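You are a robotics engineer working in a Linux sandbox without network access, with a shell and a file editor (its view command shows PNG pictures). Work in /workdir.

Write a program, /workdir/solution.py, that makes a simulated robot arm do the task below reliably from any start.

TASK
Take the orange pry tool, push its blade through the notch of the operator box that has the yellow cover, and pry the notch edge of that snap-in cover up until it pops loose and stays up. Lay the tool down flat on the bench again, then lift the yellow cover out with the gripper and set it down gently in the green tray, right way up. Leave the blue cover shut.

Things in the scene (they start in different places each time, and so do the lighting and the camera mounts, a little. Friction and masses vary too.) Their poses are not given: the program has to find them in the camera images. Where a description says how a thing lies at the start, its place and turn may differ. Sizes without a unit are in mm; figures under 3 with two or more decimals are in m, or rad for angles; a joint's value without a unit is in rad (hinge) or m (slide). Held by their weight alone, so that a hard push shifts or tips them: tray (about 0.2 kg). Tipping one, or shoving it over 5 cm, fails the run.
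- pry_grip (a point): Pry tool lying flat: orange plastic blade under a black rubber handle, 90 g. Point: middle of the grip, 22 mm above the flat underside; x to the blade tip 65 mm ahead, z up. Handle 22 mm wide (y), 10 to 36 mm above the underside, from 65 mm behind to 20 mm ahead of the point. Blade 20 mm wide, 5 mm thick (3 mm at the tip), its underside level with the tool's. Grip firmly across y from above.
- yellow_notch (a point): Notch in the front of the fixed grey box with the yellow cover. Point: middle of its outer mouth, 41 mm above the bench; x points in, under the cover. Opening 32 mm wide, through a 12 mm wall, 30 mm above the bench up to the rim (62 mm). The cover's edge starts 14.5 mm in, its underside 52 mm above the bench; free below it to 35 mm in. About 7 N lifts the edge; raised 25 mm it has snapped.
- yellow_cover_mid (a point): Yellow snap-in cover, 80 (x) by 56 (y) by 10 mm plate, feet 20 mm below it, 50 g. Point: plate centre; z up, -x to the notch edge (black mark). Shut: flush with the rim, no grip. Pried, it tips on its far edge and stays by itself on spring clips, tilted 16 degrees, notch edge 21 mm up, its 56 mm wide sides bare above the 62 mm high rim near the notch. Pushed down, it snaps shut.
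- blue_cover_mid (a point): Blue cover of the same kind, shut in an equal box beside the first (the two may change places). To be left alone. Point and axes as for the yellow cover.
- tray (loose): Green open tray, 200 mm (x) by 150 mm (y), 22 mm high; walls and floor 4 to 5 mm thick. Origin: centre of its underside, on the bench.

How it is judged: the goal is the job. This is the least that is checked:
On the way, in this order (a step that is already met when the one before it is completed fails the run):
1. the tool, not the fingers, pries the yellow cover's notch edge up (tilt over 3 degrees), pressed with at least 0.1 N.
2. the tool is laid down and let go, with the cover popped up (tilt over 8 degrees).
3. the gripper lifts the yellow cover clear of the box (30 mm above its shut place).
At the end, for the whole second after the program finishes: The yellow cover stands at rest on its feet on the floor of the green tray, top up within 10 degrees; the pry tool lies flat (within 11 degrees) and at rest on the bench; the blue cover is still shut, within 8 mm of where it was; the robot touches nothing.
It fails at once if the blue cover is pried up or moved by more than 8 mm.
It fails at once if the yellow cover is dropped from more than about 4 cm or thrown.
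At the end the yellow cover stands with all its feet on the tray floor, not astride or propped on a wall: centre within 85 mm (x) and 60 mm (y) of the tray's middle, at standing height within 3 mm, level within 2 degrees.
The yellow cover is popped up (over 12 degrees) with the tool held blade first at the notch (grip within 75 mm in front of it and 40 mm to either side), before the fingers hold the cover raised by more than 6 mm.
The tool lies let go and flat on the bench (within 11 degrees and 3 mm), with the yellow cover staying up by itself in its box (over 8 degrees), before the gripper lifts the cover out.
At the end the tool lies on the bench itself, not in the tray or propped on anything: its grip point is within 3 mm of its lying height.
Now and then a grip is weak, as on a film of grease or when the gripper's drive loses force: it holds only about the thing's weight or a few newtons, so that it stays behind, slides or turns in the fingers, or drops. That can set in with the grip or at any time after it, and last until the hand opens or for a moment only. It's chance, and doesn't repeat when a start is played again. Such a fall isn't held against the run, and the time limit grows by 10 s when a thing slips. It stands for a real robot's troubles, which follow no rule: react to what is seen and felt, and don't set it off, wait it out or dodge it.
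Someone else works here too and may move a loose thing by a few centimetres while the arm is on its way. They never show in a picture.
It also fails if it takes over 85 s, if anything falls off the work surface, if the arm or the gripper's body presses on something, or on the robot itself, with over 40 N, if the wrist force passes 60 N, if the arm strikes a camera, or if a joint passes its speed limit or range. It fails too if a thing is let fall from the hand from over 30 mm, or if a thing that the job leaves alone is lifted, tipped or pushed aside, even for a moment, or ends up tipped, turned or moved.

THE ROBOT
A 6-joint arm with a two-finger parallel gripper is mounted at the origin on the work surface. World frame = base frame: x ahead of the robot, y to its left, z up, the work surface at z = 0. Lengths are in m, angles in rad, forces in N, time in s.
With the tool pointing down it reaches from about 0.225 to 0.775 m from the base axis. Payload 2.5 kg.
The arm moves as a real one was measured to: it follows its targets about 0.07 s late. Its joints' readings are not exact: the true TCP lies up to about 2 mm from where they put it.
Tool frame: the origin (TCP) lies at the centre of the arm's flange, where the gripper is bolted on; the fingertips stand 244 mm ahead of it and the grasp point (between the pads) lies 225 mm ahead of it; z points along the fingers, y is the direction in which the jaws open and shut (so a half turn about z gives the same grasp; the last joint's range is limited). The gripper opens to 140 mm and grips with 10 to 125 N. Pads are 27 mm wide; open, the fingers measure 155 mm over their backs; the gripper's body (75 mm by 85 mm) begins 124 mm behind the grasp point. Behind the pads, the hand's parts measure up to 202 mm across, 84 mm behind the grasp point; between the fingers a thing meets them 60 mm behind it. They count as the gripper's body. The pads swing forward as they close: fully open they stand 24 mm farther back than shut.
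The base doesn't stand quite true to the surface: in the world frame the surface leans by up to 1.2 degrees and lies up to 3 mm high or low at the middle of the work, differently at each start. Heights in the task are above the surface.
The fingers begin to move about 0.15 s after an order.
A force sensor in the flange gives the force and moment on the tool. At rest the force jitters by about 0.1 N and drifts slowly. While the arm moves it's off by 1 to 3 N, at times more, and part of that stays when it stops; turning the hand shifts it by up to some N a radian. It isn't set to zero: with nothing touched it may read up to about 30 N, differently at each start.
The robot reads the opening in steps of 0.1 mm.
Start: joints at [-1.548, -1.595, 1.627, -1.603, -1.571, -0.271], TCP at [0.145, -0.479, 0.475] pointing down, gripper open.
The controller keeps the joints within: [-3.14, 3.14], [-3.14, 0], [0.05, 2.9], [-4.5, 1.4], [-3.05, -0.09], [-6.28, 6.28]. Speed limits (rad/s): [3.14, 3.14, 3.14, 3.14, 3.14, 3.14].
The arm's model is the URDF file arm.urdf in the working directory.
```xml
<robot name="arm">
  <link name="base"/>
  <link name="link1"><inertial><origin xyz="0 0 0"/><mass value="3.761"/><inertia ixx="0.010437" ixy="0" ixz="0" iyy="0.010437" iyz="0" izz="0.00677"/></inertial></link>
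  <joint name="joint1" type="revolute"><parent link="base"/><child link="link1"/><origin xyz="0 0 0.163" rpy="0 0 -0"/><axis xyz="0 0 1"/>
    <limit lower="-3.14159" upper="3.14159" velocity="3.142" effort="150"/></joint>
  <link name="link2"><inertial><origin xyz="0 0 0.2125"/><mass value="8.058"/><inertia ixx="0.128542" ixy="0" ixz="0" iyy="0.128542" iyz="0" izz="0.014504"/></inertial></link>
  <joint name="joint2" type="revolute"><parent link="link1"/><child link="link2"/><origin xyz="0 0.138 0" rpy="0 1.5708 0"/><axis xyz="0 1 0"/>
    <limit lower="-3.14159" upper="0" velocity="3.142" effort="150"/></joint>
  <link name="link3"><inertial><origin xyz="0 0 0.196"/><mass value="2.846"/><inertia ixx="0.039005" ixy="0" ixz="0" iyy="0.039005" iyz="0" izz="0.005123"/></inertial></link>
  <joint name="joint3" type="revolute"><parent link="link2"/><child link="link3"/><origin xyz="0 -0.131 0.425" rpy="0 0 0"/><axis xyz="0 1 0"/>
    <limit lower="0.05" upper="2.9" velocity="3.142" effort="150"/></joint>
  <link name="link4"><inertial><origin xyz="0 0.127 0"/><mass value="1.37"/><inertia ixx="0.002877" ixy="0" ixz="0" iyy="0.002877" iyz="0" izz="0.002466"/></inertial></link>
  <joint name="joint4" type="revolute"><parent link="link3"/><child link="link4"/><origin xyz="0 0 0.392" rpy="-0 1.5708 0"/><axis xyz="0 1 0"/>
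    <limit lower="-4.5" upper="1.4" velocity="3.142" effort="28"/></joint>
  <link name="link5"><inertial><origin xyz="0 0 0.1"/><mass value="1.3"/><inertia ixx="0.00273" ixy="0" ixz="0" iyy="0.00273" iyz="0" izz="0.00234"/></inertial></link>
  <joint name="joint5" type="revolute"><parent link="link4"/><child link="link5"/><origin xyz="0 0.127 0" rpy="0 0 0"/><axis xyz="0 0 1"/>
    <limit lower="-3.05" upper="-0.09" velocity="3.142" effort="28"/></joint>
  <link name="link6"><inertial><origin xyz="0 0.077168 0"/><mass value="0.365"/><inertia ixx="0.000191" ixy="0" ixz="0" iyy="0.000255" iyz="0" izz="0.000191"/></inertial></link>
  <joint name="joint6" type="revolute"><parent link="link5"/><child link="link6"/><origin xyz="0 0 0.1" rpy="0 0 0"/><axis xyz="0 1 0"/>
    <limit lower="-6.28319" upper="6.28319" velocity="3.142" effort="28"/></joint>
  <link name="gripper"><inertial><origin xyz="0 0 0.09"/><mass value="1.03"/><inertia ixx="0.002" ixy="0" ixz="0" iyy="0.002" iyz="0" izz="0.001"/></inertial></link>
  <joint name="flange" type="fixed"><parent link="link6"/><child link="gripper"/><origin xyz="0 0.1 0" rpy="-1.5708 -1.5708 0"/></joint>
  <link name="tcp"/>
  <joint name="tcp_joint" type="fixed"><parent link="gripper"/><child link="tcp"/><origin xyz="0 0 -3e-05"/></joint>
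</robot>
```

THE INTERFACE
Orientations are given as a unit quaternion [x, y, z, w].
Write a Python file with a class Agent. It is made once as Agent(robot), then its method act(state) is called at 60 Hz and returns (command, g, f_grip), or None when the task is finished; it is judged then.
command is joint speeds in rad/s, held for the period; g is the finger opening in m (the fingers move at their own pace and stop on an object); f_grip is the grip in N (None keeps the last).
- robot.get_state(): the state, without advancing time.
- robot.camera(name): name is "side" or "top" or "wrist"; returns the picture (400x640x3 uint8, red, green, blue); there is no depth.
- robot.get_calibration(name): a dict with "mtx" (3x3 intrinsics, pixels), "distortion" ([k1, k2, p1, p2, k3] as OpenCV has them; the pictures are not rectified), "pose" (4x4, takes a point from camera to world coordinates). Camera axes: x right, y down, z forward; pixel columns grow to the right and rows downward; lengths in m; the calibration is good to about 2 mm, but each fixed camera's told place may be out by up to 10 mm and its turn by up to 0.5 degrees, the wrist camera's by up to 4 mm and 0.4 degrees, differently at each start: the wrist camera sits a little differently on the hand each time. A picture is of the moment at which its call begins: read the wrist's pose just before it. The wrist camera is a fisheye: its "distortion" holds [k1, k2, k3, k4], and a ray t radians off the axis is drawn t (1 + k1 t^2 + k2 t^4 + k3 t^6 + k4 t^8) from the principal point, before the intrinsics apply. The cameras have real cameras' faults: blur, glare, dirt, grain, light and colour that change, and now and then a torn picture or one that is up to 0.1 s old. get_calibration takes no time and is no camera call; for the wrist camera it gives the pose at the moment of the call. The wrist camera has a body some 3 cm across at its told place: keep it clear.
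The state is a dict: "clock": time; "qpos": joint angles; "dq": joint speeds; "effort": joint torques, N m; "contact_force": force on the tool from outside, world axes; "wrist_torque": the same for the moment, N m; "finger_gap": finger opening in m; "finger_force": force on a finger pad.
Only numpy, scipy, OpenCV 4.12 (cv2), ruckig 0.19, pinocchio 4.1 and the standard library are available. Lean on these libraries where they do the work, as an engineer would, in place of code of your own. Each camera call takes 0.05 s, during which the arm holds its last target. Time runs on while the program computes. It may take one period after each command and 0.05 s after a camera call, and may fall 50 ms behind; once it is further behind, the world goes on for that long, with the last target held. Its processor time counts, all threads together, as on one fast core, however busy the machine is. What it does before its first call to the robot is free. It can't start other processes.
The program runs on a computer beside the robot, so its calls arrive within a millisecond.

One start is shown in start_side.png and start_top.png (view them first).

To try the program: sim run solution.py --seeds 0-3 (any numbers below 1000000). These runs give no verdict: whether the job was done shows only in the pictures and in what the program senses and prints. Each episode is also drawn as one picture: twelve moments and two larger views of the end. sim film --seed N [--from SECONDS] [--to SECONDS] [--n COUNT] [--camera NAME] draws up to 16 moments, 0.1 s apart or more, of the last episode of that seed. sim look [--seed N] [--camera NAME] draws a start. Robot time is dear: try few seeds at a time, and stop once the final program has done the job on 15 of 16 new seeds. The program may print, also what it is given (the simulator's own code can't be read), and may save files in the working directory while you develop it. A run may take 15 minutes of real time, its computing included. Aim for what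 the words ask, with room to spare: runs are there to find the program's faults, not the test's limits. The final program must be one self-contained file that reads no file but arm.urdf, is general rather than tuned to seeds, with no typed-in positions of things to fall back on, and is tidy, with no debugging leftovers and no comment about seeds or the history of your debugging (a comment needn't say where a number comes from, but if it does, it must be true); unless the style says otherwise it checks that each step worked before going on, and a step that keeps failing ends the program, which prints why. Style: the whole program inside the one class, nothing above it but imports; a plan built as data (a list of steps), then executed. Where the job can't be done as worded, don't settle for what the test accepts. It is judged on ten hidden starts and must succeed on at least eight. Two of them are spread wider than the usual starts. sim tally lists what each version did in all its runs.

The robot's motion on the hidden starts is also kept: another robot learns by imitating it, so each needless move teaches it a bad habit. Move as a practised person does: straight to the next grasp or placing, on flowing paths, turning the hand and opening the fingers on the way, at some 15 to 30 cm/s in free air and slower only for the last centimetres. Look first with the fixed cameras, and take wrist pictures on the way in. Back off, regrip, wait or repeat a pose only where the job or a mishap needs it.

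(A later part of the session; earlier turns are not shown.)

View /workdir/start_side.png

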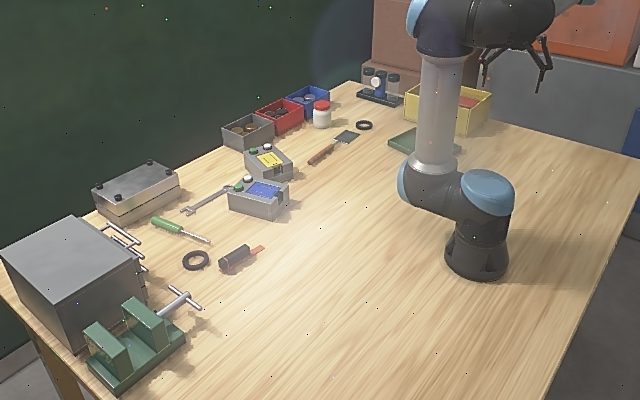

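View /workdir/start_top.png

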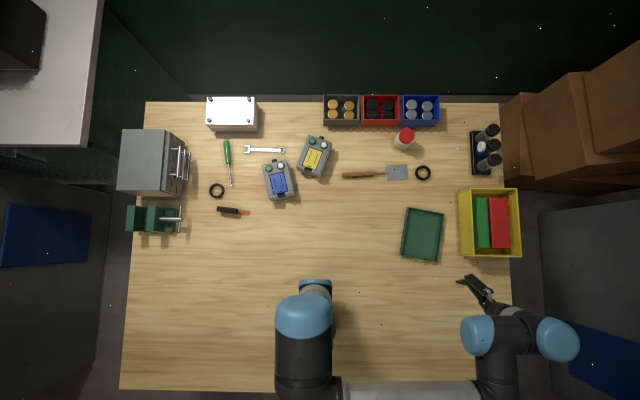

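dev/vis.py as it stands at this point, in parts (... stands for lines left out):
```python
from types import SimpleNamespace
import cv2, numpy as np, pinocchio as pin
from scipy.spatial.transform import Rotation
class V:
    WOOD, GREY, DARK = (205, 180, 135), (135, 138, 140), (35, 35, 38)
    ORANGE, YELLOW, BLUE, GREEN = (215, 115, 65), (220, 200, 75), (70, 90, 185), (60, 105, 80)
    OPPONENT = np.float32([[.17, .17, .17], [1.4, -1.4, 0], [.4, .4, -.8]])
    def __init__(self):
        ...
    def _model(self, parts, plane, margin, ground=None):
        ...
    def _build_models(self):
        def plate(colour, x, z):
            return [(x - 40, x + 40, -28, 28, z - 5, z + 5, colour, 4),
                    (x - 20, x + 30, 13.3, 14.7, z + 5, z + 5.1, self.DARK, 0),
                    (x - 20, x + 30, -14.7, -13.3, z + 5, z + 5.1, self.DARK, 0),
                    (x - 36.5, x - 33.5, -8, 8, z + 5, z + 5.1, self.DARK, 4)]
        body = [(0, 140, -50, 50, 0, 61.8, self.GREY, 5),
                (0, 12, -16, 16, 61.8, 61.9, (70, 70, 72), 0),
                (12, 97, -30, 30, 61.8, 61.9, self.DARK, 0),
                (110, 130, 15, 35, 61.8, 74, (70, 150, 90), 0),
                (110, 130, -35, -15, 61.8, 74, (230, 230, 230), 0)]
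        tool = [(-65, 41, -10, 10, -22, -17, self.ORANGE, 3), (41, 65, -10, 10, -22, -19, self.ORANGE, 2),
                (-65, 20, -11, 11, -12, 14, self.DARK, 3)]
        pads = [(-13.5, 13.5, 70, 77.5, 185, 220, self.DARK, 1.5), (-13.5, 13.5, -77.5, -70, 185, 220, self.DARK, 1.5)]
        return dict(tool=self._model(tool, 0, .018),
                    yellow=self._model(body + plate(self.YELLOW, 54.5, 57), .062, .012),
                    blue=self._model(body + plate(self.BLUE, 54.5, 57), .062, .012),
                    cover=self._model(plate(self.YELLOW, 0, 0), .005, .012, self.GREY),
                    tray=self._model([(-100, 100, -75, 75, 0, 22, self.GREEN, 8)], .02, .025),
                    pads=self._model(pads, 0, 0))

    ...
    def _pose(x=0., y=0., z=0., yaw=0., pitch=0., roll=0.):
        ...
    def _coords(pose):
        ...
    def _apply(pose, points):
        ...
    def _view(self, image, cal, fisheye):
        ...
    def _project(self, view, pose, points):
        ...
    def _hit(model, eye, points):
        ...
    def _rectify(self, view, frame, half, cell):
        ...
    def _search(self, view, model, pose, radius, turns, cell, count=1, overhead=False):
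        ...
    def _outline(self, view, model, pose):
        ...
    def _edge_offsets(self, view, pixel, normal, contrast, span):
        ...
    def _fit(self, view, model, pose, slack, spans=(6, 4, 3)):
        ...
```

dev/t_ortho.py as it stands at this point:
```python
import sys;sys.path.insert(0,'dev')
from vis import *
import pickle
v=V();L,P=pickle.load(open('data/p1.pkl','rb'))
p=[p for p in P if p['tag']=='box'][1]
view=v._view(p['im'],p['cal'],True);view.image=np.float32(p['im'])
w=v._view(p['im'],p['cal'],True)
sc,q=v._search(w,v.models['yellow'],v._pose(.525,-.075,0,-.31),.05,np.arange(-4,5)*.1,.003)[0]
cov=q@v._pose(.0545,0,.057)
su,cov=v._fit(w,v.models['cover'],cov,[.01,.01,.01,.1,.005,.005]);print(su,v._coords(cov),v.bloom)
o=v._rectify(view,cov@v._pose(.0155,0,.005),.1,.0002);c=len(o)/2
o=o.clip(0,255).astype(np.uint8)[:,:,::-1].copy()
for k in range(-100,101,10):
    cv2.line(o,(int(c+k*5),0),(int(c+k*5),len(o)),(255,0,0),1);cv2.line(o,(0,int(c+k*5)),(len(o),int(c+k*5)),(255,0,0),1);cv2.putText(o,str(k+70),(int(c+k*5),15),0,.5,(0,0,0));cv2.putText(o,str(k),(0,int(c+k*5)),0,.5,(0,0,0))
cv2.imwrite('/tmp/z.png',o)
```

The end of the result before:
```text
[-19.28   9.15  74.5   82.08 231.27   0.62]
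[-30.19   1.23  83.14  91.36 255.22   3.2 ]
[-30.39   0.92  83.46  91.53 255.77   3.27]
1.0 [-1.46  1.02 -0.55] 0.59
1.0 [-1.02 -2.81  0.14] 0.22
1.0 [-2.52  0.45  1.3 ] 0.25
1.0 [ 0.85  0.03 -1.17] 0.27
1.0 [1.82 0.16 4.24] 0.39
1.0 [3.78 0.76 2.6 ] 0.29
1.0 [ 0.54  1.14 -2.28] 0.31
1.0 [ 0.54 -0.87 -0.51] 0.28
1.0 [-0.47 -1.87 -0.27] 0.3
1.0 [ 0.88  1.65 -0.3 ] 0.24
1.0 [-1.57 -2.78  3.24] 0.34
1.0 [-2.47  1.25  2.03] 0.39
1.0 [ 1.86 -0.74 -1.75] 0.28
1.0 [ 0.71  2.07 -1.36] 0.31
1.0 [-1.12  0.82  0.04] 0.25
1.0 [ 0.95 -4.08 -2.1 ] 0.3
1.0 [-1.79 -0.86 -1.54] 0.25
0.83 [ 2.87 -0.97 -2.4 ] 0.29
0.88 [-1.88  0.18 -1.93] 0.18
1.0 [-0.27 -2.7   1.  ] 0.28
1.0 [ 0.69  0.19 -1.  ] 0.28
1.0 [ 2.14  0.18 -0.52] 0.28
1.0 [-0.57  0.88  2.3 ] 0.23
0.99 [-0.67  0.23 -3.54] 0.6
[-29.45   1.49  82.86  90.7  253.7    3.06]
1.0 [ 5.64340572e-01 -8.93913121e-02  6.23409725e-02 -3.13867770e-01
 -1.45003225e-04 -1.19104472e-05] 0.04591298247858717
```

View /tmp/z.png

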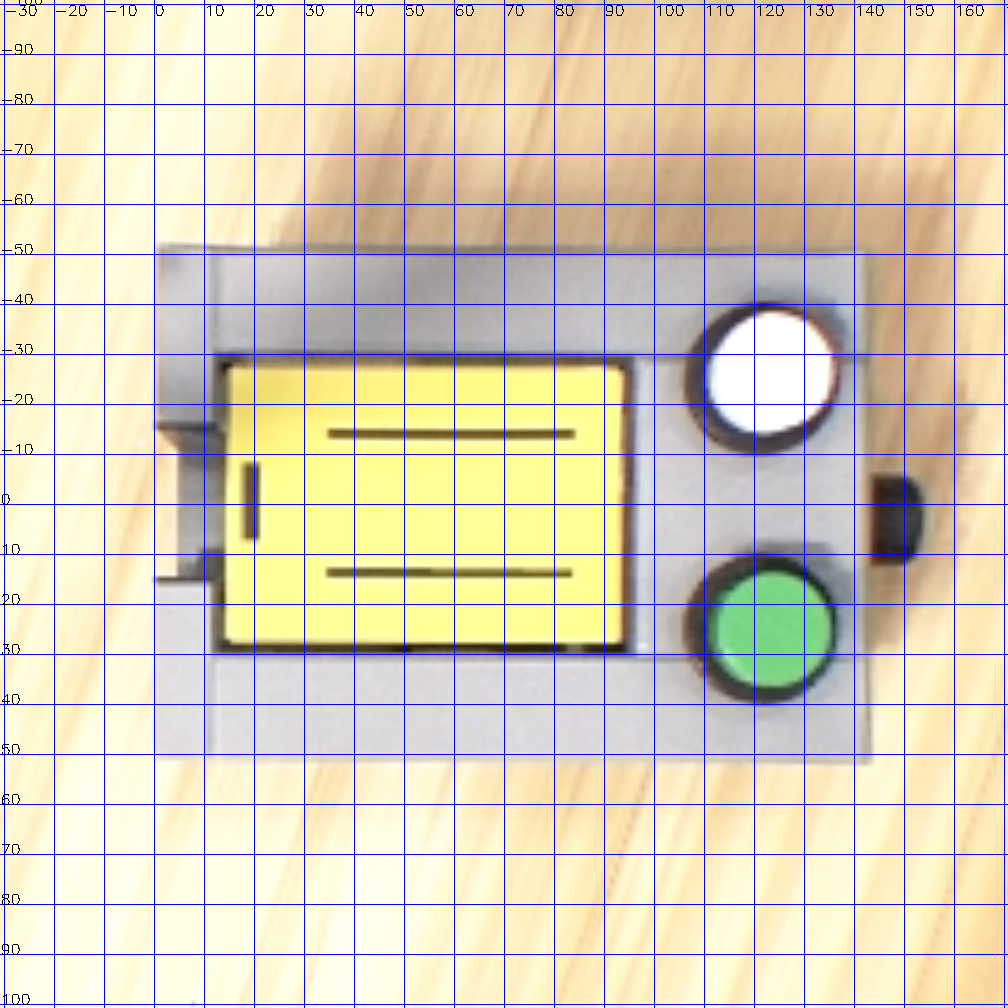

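```bash
cd /workdir; python3 - <<'E'
s=open('dev/vis.py').read()
s=s.replace("(0, 140, -50, 50, 0, 61.8,","(0, 143, -51.5, 51.5, 0, 61.8,").replace("(110, 130,","(111, 131,")
s=s.replace("pads = [(-13.5, 13.5, 70, 77.5, 185, 220, self.DARK, 1.5), (-13.5, 13.5, -77.5, -70, 185, 220, self.DARK, 1.5)]",
"pads = [(-13.1, 13.1, *y, *z, self.DARK, step) for y in ((70, 76.7), (-76.7, -70))\n                for z, step in (((185, 217.5), 2), ((150, 185), 0))]")
s+='''
    def _hand_mask(self, view, hand, gap):
        half = 500 * gap
        tip = 144 + np.sqrt(100 ** 2 - (half - 5) ** 2)
        mask = np.zeros((400, 640), np.uint8)
        pad = [(15, half - 1.5, tip), (15, half + 9, tip), (15, half - 1.5, tip - 65), (15, half + 9, tip - 65)]
        links = [(15, half + 1, tip - 62), (15, half + 30, tip - 58), (15, half + 45, tip - 85), (20, 5, 75), (20, 80, 75)]
        body = [(38, 0, 100), (38, 48, 100), (38, 0, 60), (38, 48, 60)]
        for part in (pad, links, body):
            for side in (1, -1):
                corners = np.r_[np.multiply(part, (1, side, 1)), np.multiply(part, (-1, side, 1))] / 1000
                cv2.fillConvexPoly(mask, cv2.convexHull(self._project(view, hand, corners).round().astype(np.int32)), 1)
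        return mask
'''
open('dev/vis.py','w').write(s)
E
cat > dev/t_w2.py <<'E'
import sys;sys.path.insert(0,'dev')
from vis import *
import pickle,glob,time
np.set_printoptions(precision=1,suppress=True,linewidth=200)
v=V();L,P=pickle.load(open('data/p1.pkl','rb'))
U=np.array([1000]*3+[57.3]*3)
p0=P[0];told=np.linalg.inv(p0['H'])@p0['cal']['pose'];I=[]
su,p=v._fit(v._view(p0['im'],dict(p0['cal'],pose=told),True),v.models['pads'],np.eye(4),[.003]*3+[.004]*3,(9,6,4,3));print(su,v._coords(p)*U)
mount=np.linalg.inv(p)@told
for p in P:
    if p['cam']!='wrist':continue
    view=v._view(p['im'],dict(p['cal'],pose=p['H']@mount),True);view.hidden=v._hand_mask(view,p['H'],p['st']['finger_gap'])
    o=p['im'][:,:,::-1].copy();cv2.drawContours(o,cv2.findContours(view.hidden,cv2.RETR_LIST,1)[0],-1,(0,0,255));I.append(o[130:,130:570])
    for name,g in (('yellow',v._pose(.525,-.075,0,-.31)),('tool',v._pose(.422,.382,.022,-1.91))):
        held=name=='tool' and p['tag'] in('held','grip')
        if held: g=p['H']@v._pose(0,0,.235,0,0,np.pi)
        if np.linalg.norm((p['H']-g)[:2,3])>.3:continue
        t=time.time();sc,q=v._search(view,v.models[name],g,.05 if not held else .01,np.arange(-4,5)*.1 if not held else [0],.003)[0];t1=time.time()
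        su,q=v._fit(view,v.models[name],q,[.01,.01,.01,.1,.012,.012])
        if held:q=np.linalg.inv(p['H'])@q
        print(p['tag'],name,'%.2f %.2f'%(sc,su),v._coords(q)*U,'bloom %.2f'%v.bloom,len(v.dbg[0]))
cv2.imwrite('/tmp/z.png',cv2.resize(np.vstack([np.hstack([I[0],I[7]]),np.hstack([I[9],I[11]])]),None,fx=2,fy=2))
E
python3 dev/t_w2.py
```

View /tmp/z.png

```text
1.0 [-1.1  0.2 -0.4 -0.1 -0.  -0. ]
mv yellow 0.79 0.68 [515.6 -66.8  -4.8 -17.3  -0.5   2.4] bloom 0.47 170
box yellow 0.80 0.94 [514.4 -73.6   4.8 -17.7  -0.5  -0.1] bloom -0.09 166
box yellow 0.80 0.93 [514.4 -73.6   3.7 -17.8  -0.7  -0.3] bloom -0.14 166
box yellow 0.86 0.82 [516.5 -74.4   1.8 -16.9  -1.5   0.3] bloom -0.35 136
tool tool 0.76 0.68 [ 412.6  388.    25.3 -109.5   -0.3   -0.5] bloom 0.16 138
tool tool 0.68 0.73 [ 412.6  387.9   31.9 -109.3   -0.5   -1.1] bloom 0.25 110
tool tool 0.58 0.82 [ 412.8  386.8   35.6 -108.6   -0.     0. ] bloom 0.11 76
grip tool 0.52 0.78 [ -1.6   0.  221.2  -1.    0.1 180. ] bloom 0.08 59
held tool 0.58 0.95 [ -1.8  -0.3 222.7  -0.6   0.1 179.9] bloom 0.23 59
held yellow 0.78 0.86 [513.3 -73.6   4.4 -17.7   0.1  -0.6] bloom -0.04 166
held tool 0.54 0.97 [ -1.2  -0.7 220.6  -0.3   0.1 179.9] bloom 0.27 59
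held yellow 0.76 0.94 [513.4 -73.4   4.4 -17.7   0.1  -0.4] bloom -0.15 145
held tool 0.51 0.98 [ -1.9  -0.6 222.2  -0.1   0.1 180. ] bloom 0.13 58
```

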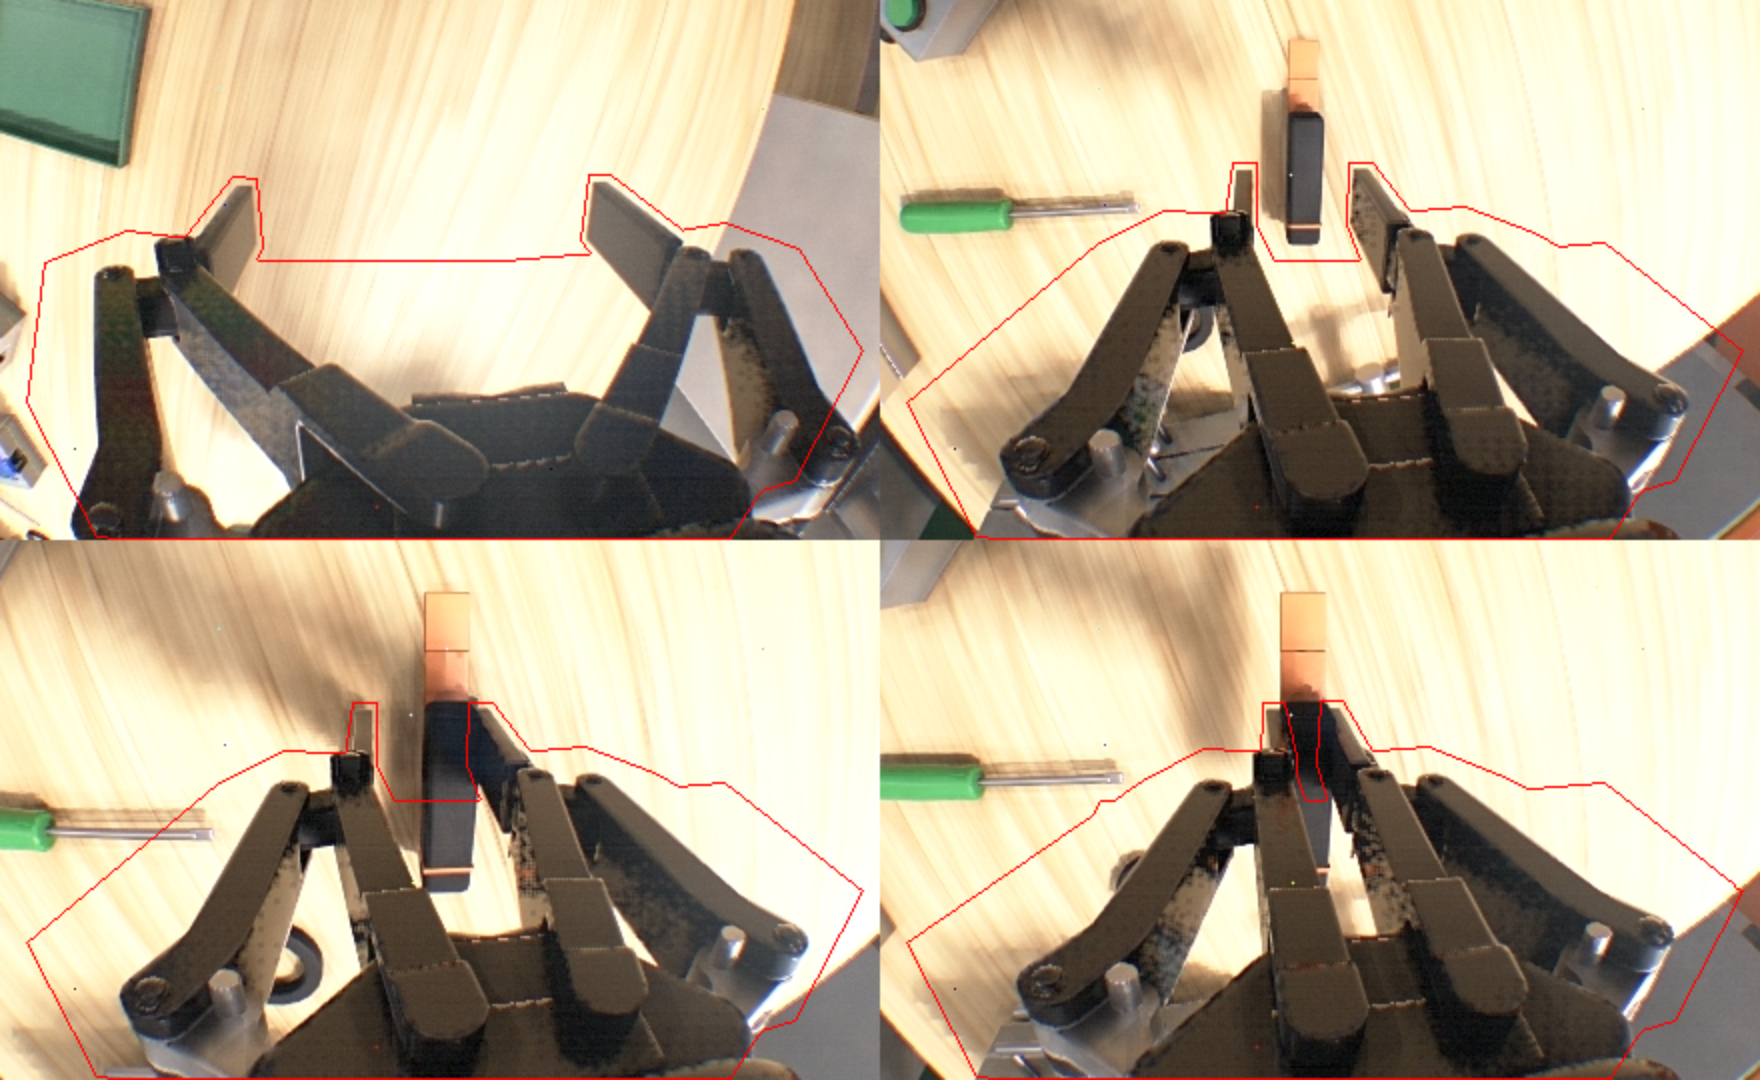

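```bash
cd /workdir; sed -i 's/body = \[(38, 0, 100), (38, 48, 100), (38, 0, 60), (38, 48, 60)\]/body = [(15, 0, 92), (15, 48, 92), (38, 0, 60), (38, 48, 60)]/' dev/vis.py
cat dev/pbase.py - > dev/probe2.py <<'E'
    out='data/p2.pkl'
    def script(s):
        s.snap('start'); s.g=.044
        yb=np.radians(-17.7); yt=np.radians(-109.5)
        def T(x,y,z): c,n=np.cos(yt),np.sin(yt); return [.4126+c*x-n*y,.388+n*x+c*y,z,yt,0]
        def B(x,y,z,p=0): c,n=np.cos(yb),np.sin(yb); return [.5135+c*x-n*y,-.0735+n*x+c*y,z+.004,yb,p]
        yield from s.go(T(-.1,-.12,.15),3.5); yield from s.wait(.25); s.snap('tool')
        for p in (T(-.1,.1,.1),T(-.12,0,.09),T(-.06,0,.2),T(0,0,.14),T(0,0,.08)):
            yield from s.go(p,1); yield from s.wait(.25); s.snap('tool')
        yield from s.go(T(0,0,.034),.8); yield from s.wait(.2); s.snap('tool')
        s.g=0; yield from s.wait(.6); s.snap('grip')
        yield from s.go(T(0,0,.11),.7)
        yield from s.go(B(-.09,0,.11),2.4); yield from s.wait(.25); s.snap('held')
        yield from s.go(B(-.08,0,.031+.038),.6); yield from s.wait(.25); s.snap('held')
        s.tag='in'; yield from s.go(B(-.038,0,.031+.038),1.); yield from s.wait(.2); s.snap('held')
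        s.tag='pry'; yield from s.go(B(-.038,0,.031+.073),2.); yield from s.wait(.2); s.snap('pried');s.snap('s','side')
        s.tag='out'; yield from s.go(B(-.09,0,.031+.065),1.); yield from s.wait(.2); s.snap('up')
        s.tag='lay'; yield from s.go(B(-.11,0,.045),.8); f0=s.st['contact_force'][2]
        yield from s.go(B(-.11,0,.02),1.5,stop=lambda:s.st['contact_force'][2]>f0+4); yield from s.wait(.3);s.snap('up')
        s.tag='rel'; s.g=.074; yield from s.wait(.4)
        yield from s.go(B(-.11,0,.14),.8); yield from s.wait(.2); s.snap('up')
        yield from s.go(B(-.03,.06,.16),.8); yield from s.wait(.2); s.snap('up')
        yield from s.go(B(.031,0,.14),.8); yield from s.wait(.2); s.snap('up')
        s.tag='down'; yield from s.go(B(.031,0,.085),1.); yield from s.wait(.2); s.snap('up')
        s.tag='close'; s.F=30; s.g=0; yield from s.wait(.6); s.snap('cgrip')
        s.tag='lift'; yield from s.go(B(.031,0,.145),1.5); yield from s.wait(.2); s.snap('cheld');s.snap('s','side')
        s.tag='turn'; yield from s.go(B(.031,0,.16,-.28),.7); yield from s.wait(.2); s.snap('cheld');s.snap('s','side')
E
sim run dev/probe2.py --seeds 0; cat > dev/an2.py <<'E'
import pickle,cv2,numpy as np
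np.set_printoptions(precision=2,suppress=True,linewidth=200)
L,P=pickle.load(open('data/p2.pkl','rb'))
for tag,k in (('in',12),('pry',4),('out',12),('lay',10),('down',15),('close',4),('lift',5)):
    S=[l for l in L if l['tag']==tag]
    for l in S[::k]: print(tag,'z %.1f'%(l['p'][2]*1e3-4),l['contact_force']-S[0]['contact_force'],l['wrist_torque']-S[0]['wrist_torque'],'%.1f %.1f'%(l['finger_gap']*1e3,l['finger_force']))
I=[p['im'][:260,220:480,::-1] for p in P if p['cam']=='wrist'][10:]
I+=[p['im'][80:210,200:330,::-1].repeat(2,0).repeat(2,1) for p in P if p['cam']=='side']
print(len(I));I+=[0*I[0]]*(16-len(I))
cv2.imwrite('/tmp/z.png',cv2.resize(np.vstack([np.hstack(I[i*4:i*4+4]) for i in range(4)]),None,fx=1.7,fy=1.7,interpolation=cv2.INTER_CUBIC))
E
python3 dev/an2.py
```

View /tmp/z.png

```text
seed 0: ran (32.7 s)
  peaks (forces smoothed over 0.04 s; joint_speed as a share of its limit): {'wrist_N': 41.3, 'joint_speed': 0.93}
seed 0 drawn, picture: /workdir/pics/film_4_0.png
1 run
in z 69.0 [0. 0. 0.] [0. 0. 0.] 17.1 100.5
in z 69.0 [-0.55  0.76  0.19] [0.02 0.05 0.  ] 17.1 100.5
in z 69.0 [-0.88  0.59 -0.01] [-0.01  0.05 -0.01] 17.1 100.5
in z 69.0 [-0.32 -0.4  -0.3 ] [-0.04  0.01 -0.01] 17.1 100.5
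in z 69.0 [-0.51  0.03 -0.01] [-0.03 -0.03  0.  ] 17.1 100.5
in z 69.0 [ 0.01 -0.13 -0.34] [-0.02 -0.01 -0.01] 17.1 100.5
pry z 69.0 [0. 0. 0.] [0. 0. 0.] 17.1 100.5
pry z 69.0 [-0.32 -0.29  0.3 ] [ 0.01 -0.02  0.01] 17.1 100.5
pry z 69.1 [-0.2   0.06 -0.22] [-0.  0. -0.] 17.1 100.5
pry z 69.4 [-0.27  0.44  0.11] [ 0.01 -0.01  0.01] 17.1 100.5
pry z 69.8 [-0.22 -0.05  0.06] [0.02 0.01 0.01] 17.1 100.5
pry z 70.4 [0.02 0.31 0.31] [ 0.01 -0.02 -0.01] 17.1 100.5
pry z 71.3 [0.05 0.5  0.43] [ 0.01 -0.02  0.01] 17.1 100.5
pry z 72.3 [0.05 0.79 0.52] [ 0.04 -0.01  0.01] 17.1 100.5
pry z 73.6 [-0.01  0.44  0.25] [ 0.02 -0.02  0.01] 17.1 100.5
pry z 75.1 [-0.28  0.   -0.46] [-0.    0.01  0.01] 17.1 100.5
pry z 76.8 [-0.09  0.25 -0.35] [-0.   -0.    0.01] 17.1 100.5
pry z 78.6 [ 0.35 -0.35  0.  ] [-0.01 -0.01  0.  ] 17.1 100.5
pry z 80.6 [ 0.32  0.14 -0.01] [-0.   -0.02  0.01] 17.1 100.5
pry z 82.7 [ 2.23 -0.39 -7.26] [ 0.01 -0.21  0.01] 17.1 99.8
pry z 84.9 [ 1.47 -0.17 -9.02] [0.05 0.07 0.01] 17.1 99.6
pry z 87.0 [-0.05  0.22 -7.25] [ 0.1   0.29 -0.  ] 17.1 99.6
pry z 89.2 [-0.27  0.21 -4.91] [0.09 0.24 0.02] 17.1 99.9
pry z 91.3 [ 0.1   0.47 -2.04] [ 0.    0.04 -0.  ] 17.1 100.2
pry z 93.4 [-0.05  0.56 -0.59] [0.02 0.   0.01] 17.1 100.4
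pry z 95.3 [0.27 0.2  0.09] [-0.01 -0.03  0.01] 17.1 100.4
pry z 97.1 [ 0.4   0.22 -0.21] [ 0.01 -0.01  0.  ] 17.1 100.4
pry z 98.7 [-0.23 -0.45  0.02] [0.02 0.   0.02] 17.1 100.4
pry z 100.1 [-0.09  0.02 -0.38] [ 0.01 -0.01 -0.  ] 17.1 100.4
pry z 101.2 [ 0.24  0.29 -0.22] [0.04 0.01 0.01] 17.1 100.4
pry z 102.2 [-0.07  0.35 -0.1 ] [0.04 0.02 0.02] 17.1 100.4
pry z 102.9 [-0.15  0.47 -0.41] [0.04 0.01 0.01] 17.1 100.4
pry z 103.4 [-0.56  0.28 -0.86] [0.04 0.02 0.01] 17.1 100.4
pry z 103.8 [-0.45 -0.18 -0.63] [0.01 0.02 0.02] 17.1 100.4
pry z 103.9 [-0.37  0.23 -0.33] [0.03 0.04 0.01] 17.1 100.4
pry z 104.0 [-0.    0.38 -0.43] [ 0.04  0.01 -0.  ] 17.1 100.4
pry z 104.0 [ 0.28  0.49 -0.24] [0.03 0.01 0.03] 17.1 100.4
pry z 104.0 [-0.1   0.69 -0.39] [ 0.04  0.01 -0.  ] 17.1 100.4
pry z 104.0 [0.32 0.45 0.  ] [0.03 0.02 0.  ] 17.1 100.4
out z 104.0 [0. 0. 0.] [0. 0. 0.] 17.1 100.4
out z 103.4 [ 0.23 -0.8   0.2 ] [-0.03 -0.07  0.02] 17.1 100.4
out z 101.2 [ 0.32 -0.58  1.1 ] [-0.04 -0.08  0.01] 17.1 100.4
out z 98.3 [-0.2  -0.88  0.37] [-0.01 -0.03 -0.01] 17.1 100.4
out z 96.4 [-0.13 -0.38  0.13] [0.01 0.02 0.01] 17.1 100.4
out z 96.0 [-0.29 -0.74  0.26] [-0.02 -0.01  0.01] 17.1 100.4
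lay z 96.0 [0. 0. 0.] [0. 0. 0.] 17.1 100.4
lay z 91.8 [ 0.11  0.48 -0.03] [-0.01 -0.01 -0.  ] 17.1 100.4
lay z 76.4 [ 0.3  -0.13  0.6 ] [-0.01 -0.03  0.01] 17.1 100.4
lay z 57.3 [0.16 0.78 0.16] [0.   0.02 0.01] 17.1 100.4
lay z 46.3 [ 0.64  0.3  -0.35] [ 0.02  0.03 -0.01] 17.1 100.4
lay z 45.0 [-0.15  0.11  0.03] [ 0.01  0.02 -0.02] 17.1 100.4
lay z 44.4 [-0.21  0.23  0.04] [-0.01  0.02 -0.  ] 17.1 100.4
lay z 42.3 [0.21 0.35 0.44] [0. 0. 0.] 17.1 100.4
lay z 38.5 [ 0.   -0.3   0.41] [-0.01  0.03  0.  ] 17.1 100.4
lay z 33.5 [-0.03 -0.35  0.2 ] [-0.01  0.01  0.01] 17.1 100.4
lay z 29.4 [-0.1   1.26 15.72] [0.56 1.05 0.01] 17.2 102.2
lay z 29.4 [-11.2    3.99  39.12] [1.81 4.52 0.03] 17.2 104.6
down z 140.0 [0. 0. 0.] [0. 0. 0.] 74.0 0.0
down z 133.3 [-0.18  0.15  0.43] [-0.01  0.01  0.02] 74.0 0.0
down z 110.8 [-0.5  -0.14  0.61] [-0.01  0.01  0.02] 74.0 0.0
down z 89.8 [0.15 0.16 0.24] [-0.01 -0.01  0.01] 74.0 0.0
down z 85.0 [ 0.1  -0.01 -0.18] [-0.01 -0.02  0.03] 74.0 0.0
close z 85.0 [0. 0. 0.] [0. 0. 0.] 74.0 0.0
close z 85.0 [ 0.05  0.35 -0.29] [-0.   -0.01  0.  ] 74.0 0.0
close z 85.0 [ 0.54  0.14 -0.21] [-0.01 -0.01 -0.01] 74.0 0.0
close z 85.0 [ 0.38 -0.02 -0.62] [-0.02 -0.01 -0.01] 64.0 0.0
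close z 85.0 [-0.34 -1.52  2.35] [-0.67  0.08 -0.  ] 54.2 32.4
close z 85.0 [ 0.07 -1.22  2.02] [-0.5  -0.09 -0.01] 54.2 32.4
close z 85.0 [ 0.21 -1.63  1.64] [-0.5  -0.05 -0.  ] 54.2 32.3
close z 85.0 [ 0.03 -1.11  2.06] [-0.5  -0.06 -0.02] 54.2 32.3
close z 85.0 [ 0.39 -1.43  1.94] [-0.51 -0.07 -0.04] 54.2 32.3
lift z 85.0 [0. 0. 0.] [0. 0. 0.] 54.2 32.3
lift z 85.2 [-0.27 -0.14 -0.1 ] [-0. -0.  0.] 54.2 32.3
lift z 85.9 [-0.35  0.06 -1.33] [ 0.13  0.06 -0.01] 54.2 32.2
lift z 87.5 [-0.16  1.56 -2.79] [0.53 0.08 0.02] 54.2 32.2
lift z 90.2 [ 0.01  1.29 -2.54] [0.54 0.07 0.02] 54.2 32.2
lift z 93.9 [ 0.25  1.71 -2.23] [0.54 0.07 0.01] 54.2 32.2
lift z 98.6 [-0.    1.19 -2.47] [0.5  0.08 0.02] 54.2 32.2
lift z 104.0 [-0.32  1.28 -2.94] [0.52 0.09 0.02] 54.2 32.2
lift z 110.0 [ 0.03  1.26 -2.6 ] [0.51 0.07 0.01] 54.2 32.2
lift z 116.2 [-0.12  1.64 -1.66] [0.53 0.09 0.02] 54.2 32.2
lift z 122.4 [-0.08  1.27 -1.97] [0.52 0.07 0.  ] 54.2 32.2
lift z 128.2 [-0.77  2.34 -2.34] [0.51 0.09 0.02] 54.2 32.2
lift z 133.4 [-0.4   1.4  -3.15] [0.52 0.08 0.02] 54.2 32.2
lift z 137.7 [-0.04  1.67 -2.86] [0.54 0.07 0.01] 54.2 32.2
lift z 141.0 [-0.24  1.81 -2.38] [0.54 0.1  0.  ] 54.2 32.2
lift z 143.2 [ 0.32  1.87 -2.66] [0.52 0.07 0.  ] 54.2 32.2
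lift z 144.5 [-0.17  1.62 -2.27] [0.52 0.09 0.01] 54.2 32.2
lift z 145.0 [-0.08  1.49 -2.59] [0.52 0.08 0.01] 54.2 32.2
lift z 145.0 [ 0.07  1.16 -2.19] [0.51 0.07 0.02] 54.2 32.2
lift z 145.0 [ 0.07  1.22 -2.31] [0.52 0.07 0.01] 54.2 32.2
lift z 145.0 [ 0.18  1.34 -2.33] [0.53 0.09 0.01] 54.2 32.2
15
```

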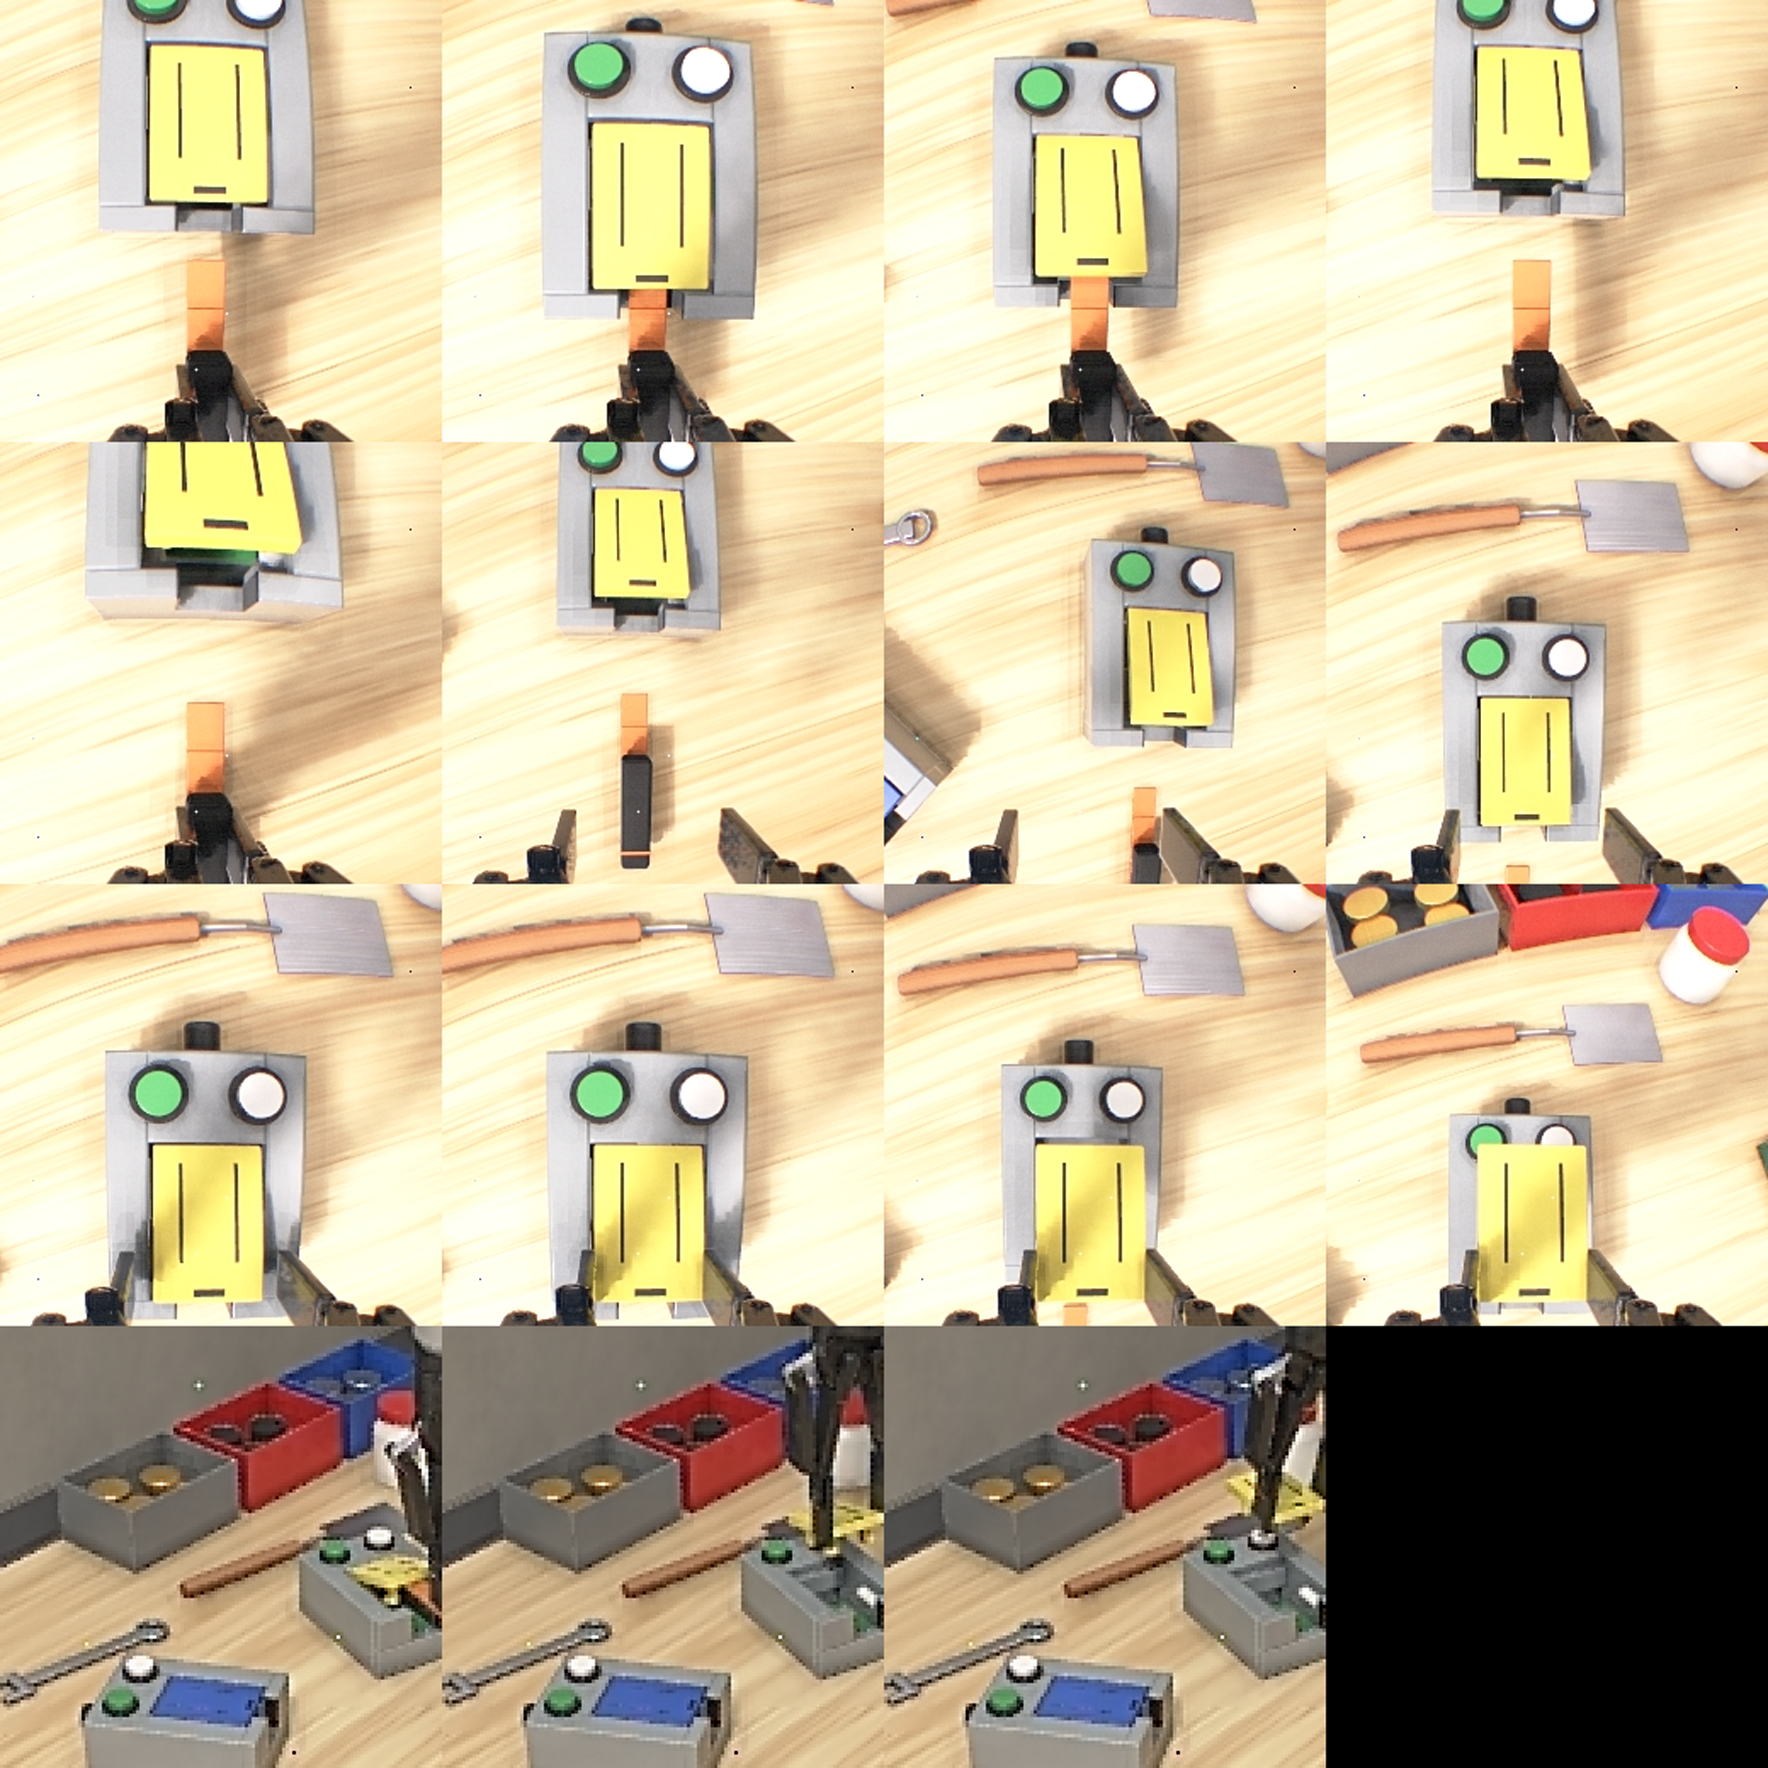

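```bash
cd /workdir; cat > dev/t_w3.py <<'E'
import sys;sys.path.insert(0,'dev')
from vis import *
import pickle,glob,time
np.set_printoptions(precision=1,suppress=True,linewidth=200)
v=V();L,P=pickle.load(open('data/p2.pkl','rb'))
U=np.array([1000]*3+[57.3]*3)
p0=P[0];told=np.linalg.inv(p0['H'])@p0['cal']['pose'];I=[]
su,p=v._fit(v._view(p0['im'],dict(p0['cal'],pose=told),True),v.models['pads'],np.eye(4),[.003]*3+[.004]*3,(9,6,4,3));print(su,v._coords(p)*U)
mount=np.linalg.inv(p)@told
B=v._pose(.5135,-.0735,.004,np.radians(-17.7))
for p in P:
    if p['cam']!='wrist':continue
    view=v._view(p['im'],dict(p['cal'],pose=p['H']@mount),True);view.hidden=v._hand_mask(view,p['H'],p['st']['finger_gap'])
    if p['tag']=='tool':
        g=v._pose(.4126,.388,.025,np.radians(-109.5))
        su,q=v._fit(view,v.models['tool'],g,[.01,.01,.01,.1,.012,.012])
        print(p['tag'],'%.2f'%(su),v._coords(q)*U,'bloom %.2f'%v.bloom,len(v.dbg[0]))
        view.image=np.float32(p['im']);view.hidden=None
        o=v._rectify(view,g@v._pose(0,0,-.018),.09,.0002);c=len(o)//2
        o=o.clip(0,255).astype(np.uint8)[:,:,::-1].copy()
        for k in range(-85,86,10):cv2.line(o,(int(c+k*5),c-130),(int(c+k*5),c-70),(255,0,0),1);cv2.putText(o,str(k),(int(c+k*5),c-110),0,.4,(0,0,0))
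        eye=v._apply(np.linalg.inv(g),view.pose[:3,3])
        for b in v.models['tool'].box:
            C=np.array(np.meshgrid(*b)).reshape(3,-1).T;C=eye+(C-eye)*((-.018-eye[2])/(C[:,2]-eye[2]))[:,None]
            cv2.polylines(o,[cv2.convexHull((C[:,:2]*5000+c).round().astype(np.int32))],True,(0,255,0))
        I.append(o[c-130:c+130])
    elif p['tag'] in('up','pried','cgrip','cheld'):
        su,b=v._fit(view,v.models['yellow'],B,[.01,.01,.01,.1,.012,.012])
        for tilt in (0,.28):
            g=B@v._pose(.0945,0,.052,0,tilt)@v._pose(-.04,0,.005)
            if p['tag']=='cheld':g=p['H']@inh
            su,q=v._fit(view,v.models['cover'],g,[.005,.005,.005,.05,.1,.012])
            if p['tag']=='cgrip':inh=np.linalg.inv(p['H'])@q
            print(p['tag'],tilt,'%.2f'%(su),v._coords(np.linalg.inv(B)@q)*U,'bloom %.2f'%v.bloom,len(v.dbg[0]),v._coords(np.linalg.inv(p['H'])@q)*U, 'ncc %.2f'%v._search(view,v.models['cover'],g,.006,[0],.002)[0][0])
I.append(0*I[0])
cv2.imwrite('/tmp/z.png',np.vstack([np.hstack(I[i*2:i*2+2]) for i in range(4)]))
E
python3 dev/t_w3.py
```

View /tmp/z.png

```text
1.0 [-1.1  0.2 -0.4 -0.1 -0.  -0. ]
tool 0.70 [ 415.2  387.1   24.6 -110.    -0.6    0.2] bloom 0.06 163
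tool 0.72 [ 410.1  387.1   22.4 -109.3   -0.9   -0.7] bloom 0.23 162
tool 0.85 [ 412.4  387.    24.3 -109.7   -0.6   -0.6] bloom 0.04 130
tool 0.85 [ 413.6  387.4   24.2 -110.    -0.3   -0.5] bloom 0.01 136
tool 0.76 [ 412.7  387.9   25.8 -109.6   -0.3   -0.6] bloom 0.07 138
tool 0.79 [ 412.   387.7   27.1 -109.8   -0.3   -0.7] bloom 0.09 122
tool 0.85 [ 412.6  387.6   34.8 -109.8   -0.5   -1.2] bloom 0.24 112
pried 0 0.91 [57.6  0.2 67.7  0.1 20.5 -0.2] bloom 0.12 80 [ 95.8  -0.2 261.2  -0.1 -20.5 179.8] ncc 0.70
pried 0.28 0.91 [57.6  0.4 69.9 -0.  21.5 -0.1] bloom -0.01 80 [ 95.7  -0.4 258.9   0.  -21.5 179.9] ncc 0.75
up 0 0.99 [56.7  0.4 66.5 -0.2 16.7 -0.1] bloom 0.05 80 [146.7  -0.4 254.4   0.2 -16.7 179.9] ncc 0.76
up 0.28 0.99 [56.3  0.6 67.8 -0.3 17.2 -0.1] bloom -0.03 80 [146.4  -0.5 253.1   0.3 -17.2 179.9] ncc 0.82
up 0 0.75 [48.2  0.5 68.2 -0.   7.7 -0.1] bloom 0.11 53 [157.6  -0.5 187.9   0.   -7.8 179.9] ncc 0.54
up 0.28 0.98 [57.   0.5 66.6 -0.3 15.8  0. ] bloom -0.07 48 [ 166.3   -0.5  189.5    0.3  -15.9 -180. ] ncc 0.63
up 0 1.00 [56.9  0.5 65.6 -0.2 16.8 -0. ] bloom 0.06 80 [166.9  -0.5 299.4   0.2 -16.8 180. ] ncc 0.77
up 0.28 1.00 [56.2  0.7 68.2 -0.2 17.5 -0.1] bloom -0.05 80 [166.1  -0.7 296.9   0.2 -17.5 179.9] ncc 0.83
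up 0 1.00 [57.  -2.1 60.4 -0.  13.7  0. ] bloom 0.04 80 [  87.    62.1  324.5    0.   -13.7 -180. ] ncc 0.86
up 0.28 1.00 [57.  -1.2 63.8 -0.5 16.  -0.1] bloom -0.10 80 [ 87.   61.2 321.2   0.5 -16.  179.9] ncc 0.89
up 0 0.99 [55.8 -0.5 64.9  0.  10.8 -0.1] bloom 0.18 76 [ 24.8   0.5 300.1  -0.  -10.8 179.9] ncc 0.84
up 0.28 0.99 [56.4 -0.3 67.8 -0.3 18.4 -0.1] bloom 0.03 76 [ 25.4   0.2 297.2   0.3 -18.4 179.9] ncc 0.87
up 0 0.95 [55.9 -0.7 65.7 -0.1 12.5 -0. ] bloom 0.02 76 [ 24.9   0.7 244.3   0.1 -12.5 180. ] ncc 0.81
up 0.28 0.92 [56.2 -0.7 66.6 -0.5 17.  -0.1] bloom -0.07 76 [ 25.2   0.7 243.4   0.5 -17.  179.9] ncc 0.85
cgrip 0 0.91 [56.2  0.2 65.6 -0.3  6.9 -0. ] bloom 0.01 58 [ 24.9  -0.4 244.7   0.3  -6.9 180. ] ncc 0.81
cgrip 0.28 0.93 [57.1 -0.  67.8 -0.3 21.  -0.2] bloom 0.02 60 [ 25.8  -0.2 242.4   0.3 -21.  179.9] ncc 0.83
cheld 0 0.93 [ 56.8   0.4 126.7  -0.5  19.1  -0.1] bloom -0.07 60 [ 25.9  -0.4 243.3   0.5 -19.  179.9] ncc 0.77
cheld 0.28 0.93 [ 56.8   0.4 126.7  -0.5  19.1  -0.1] bloom -0.07 60 [ 25.9  -0.4 243.3   0.5 -19.  179.9] ncc 0.77
cheld 0 1.00 [ 60.7   0.7 149.3  -0.4   1.2   0.1] bloom -0.04 60 [ 25.7  -0.6 243.5   0.4 -17.2 179.9] ncc 0.70
cheld 0.28 1.00 [ 60.7   0.7 149.3  -0.4   1.2   0.1] bloom -0.04 60 [ 25.7  -0.6 243.5   0.4 -17.2 179.9] ncc 0.70
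```

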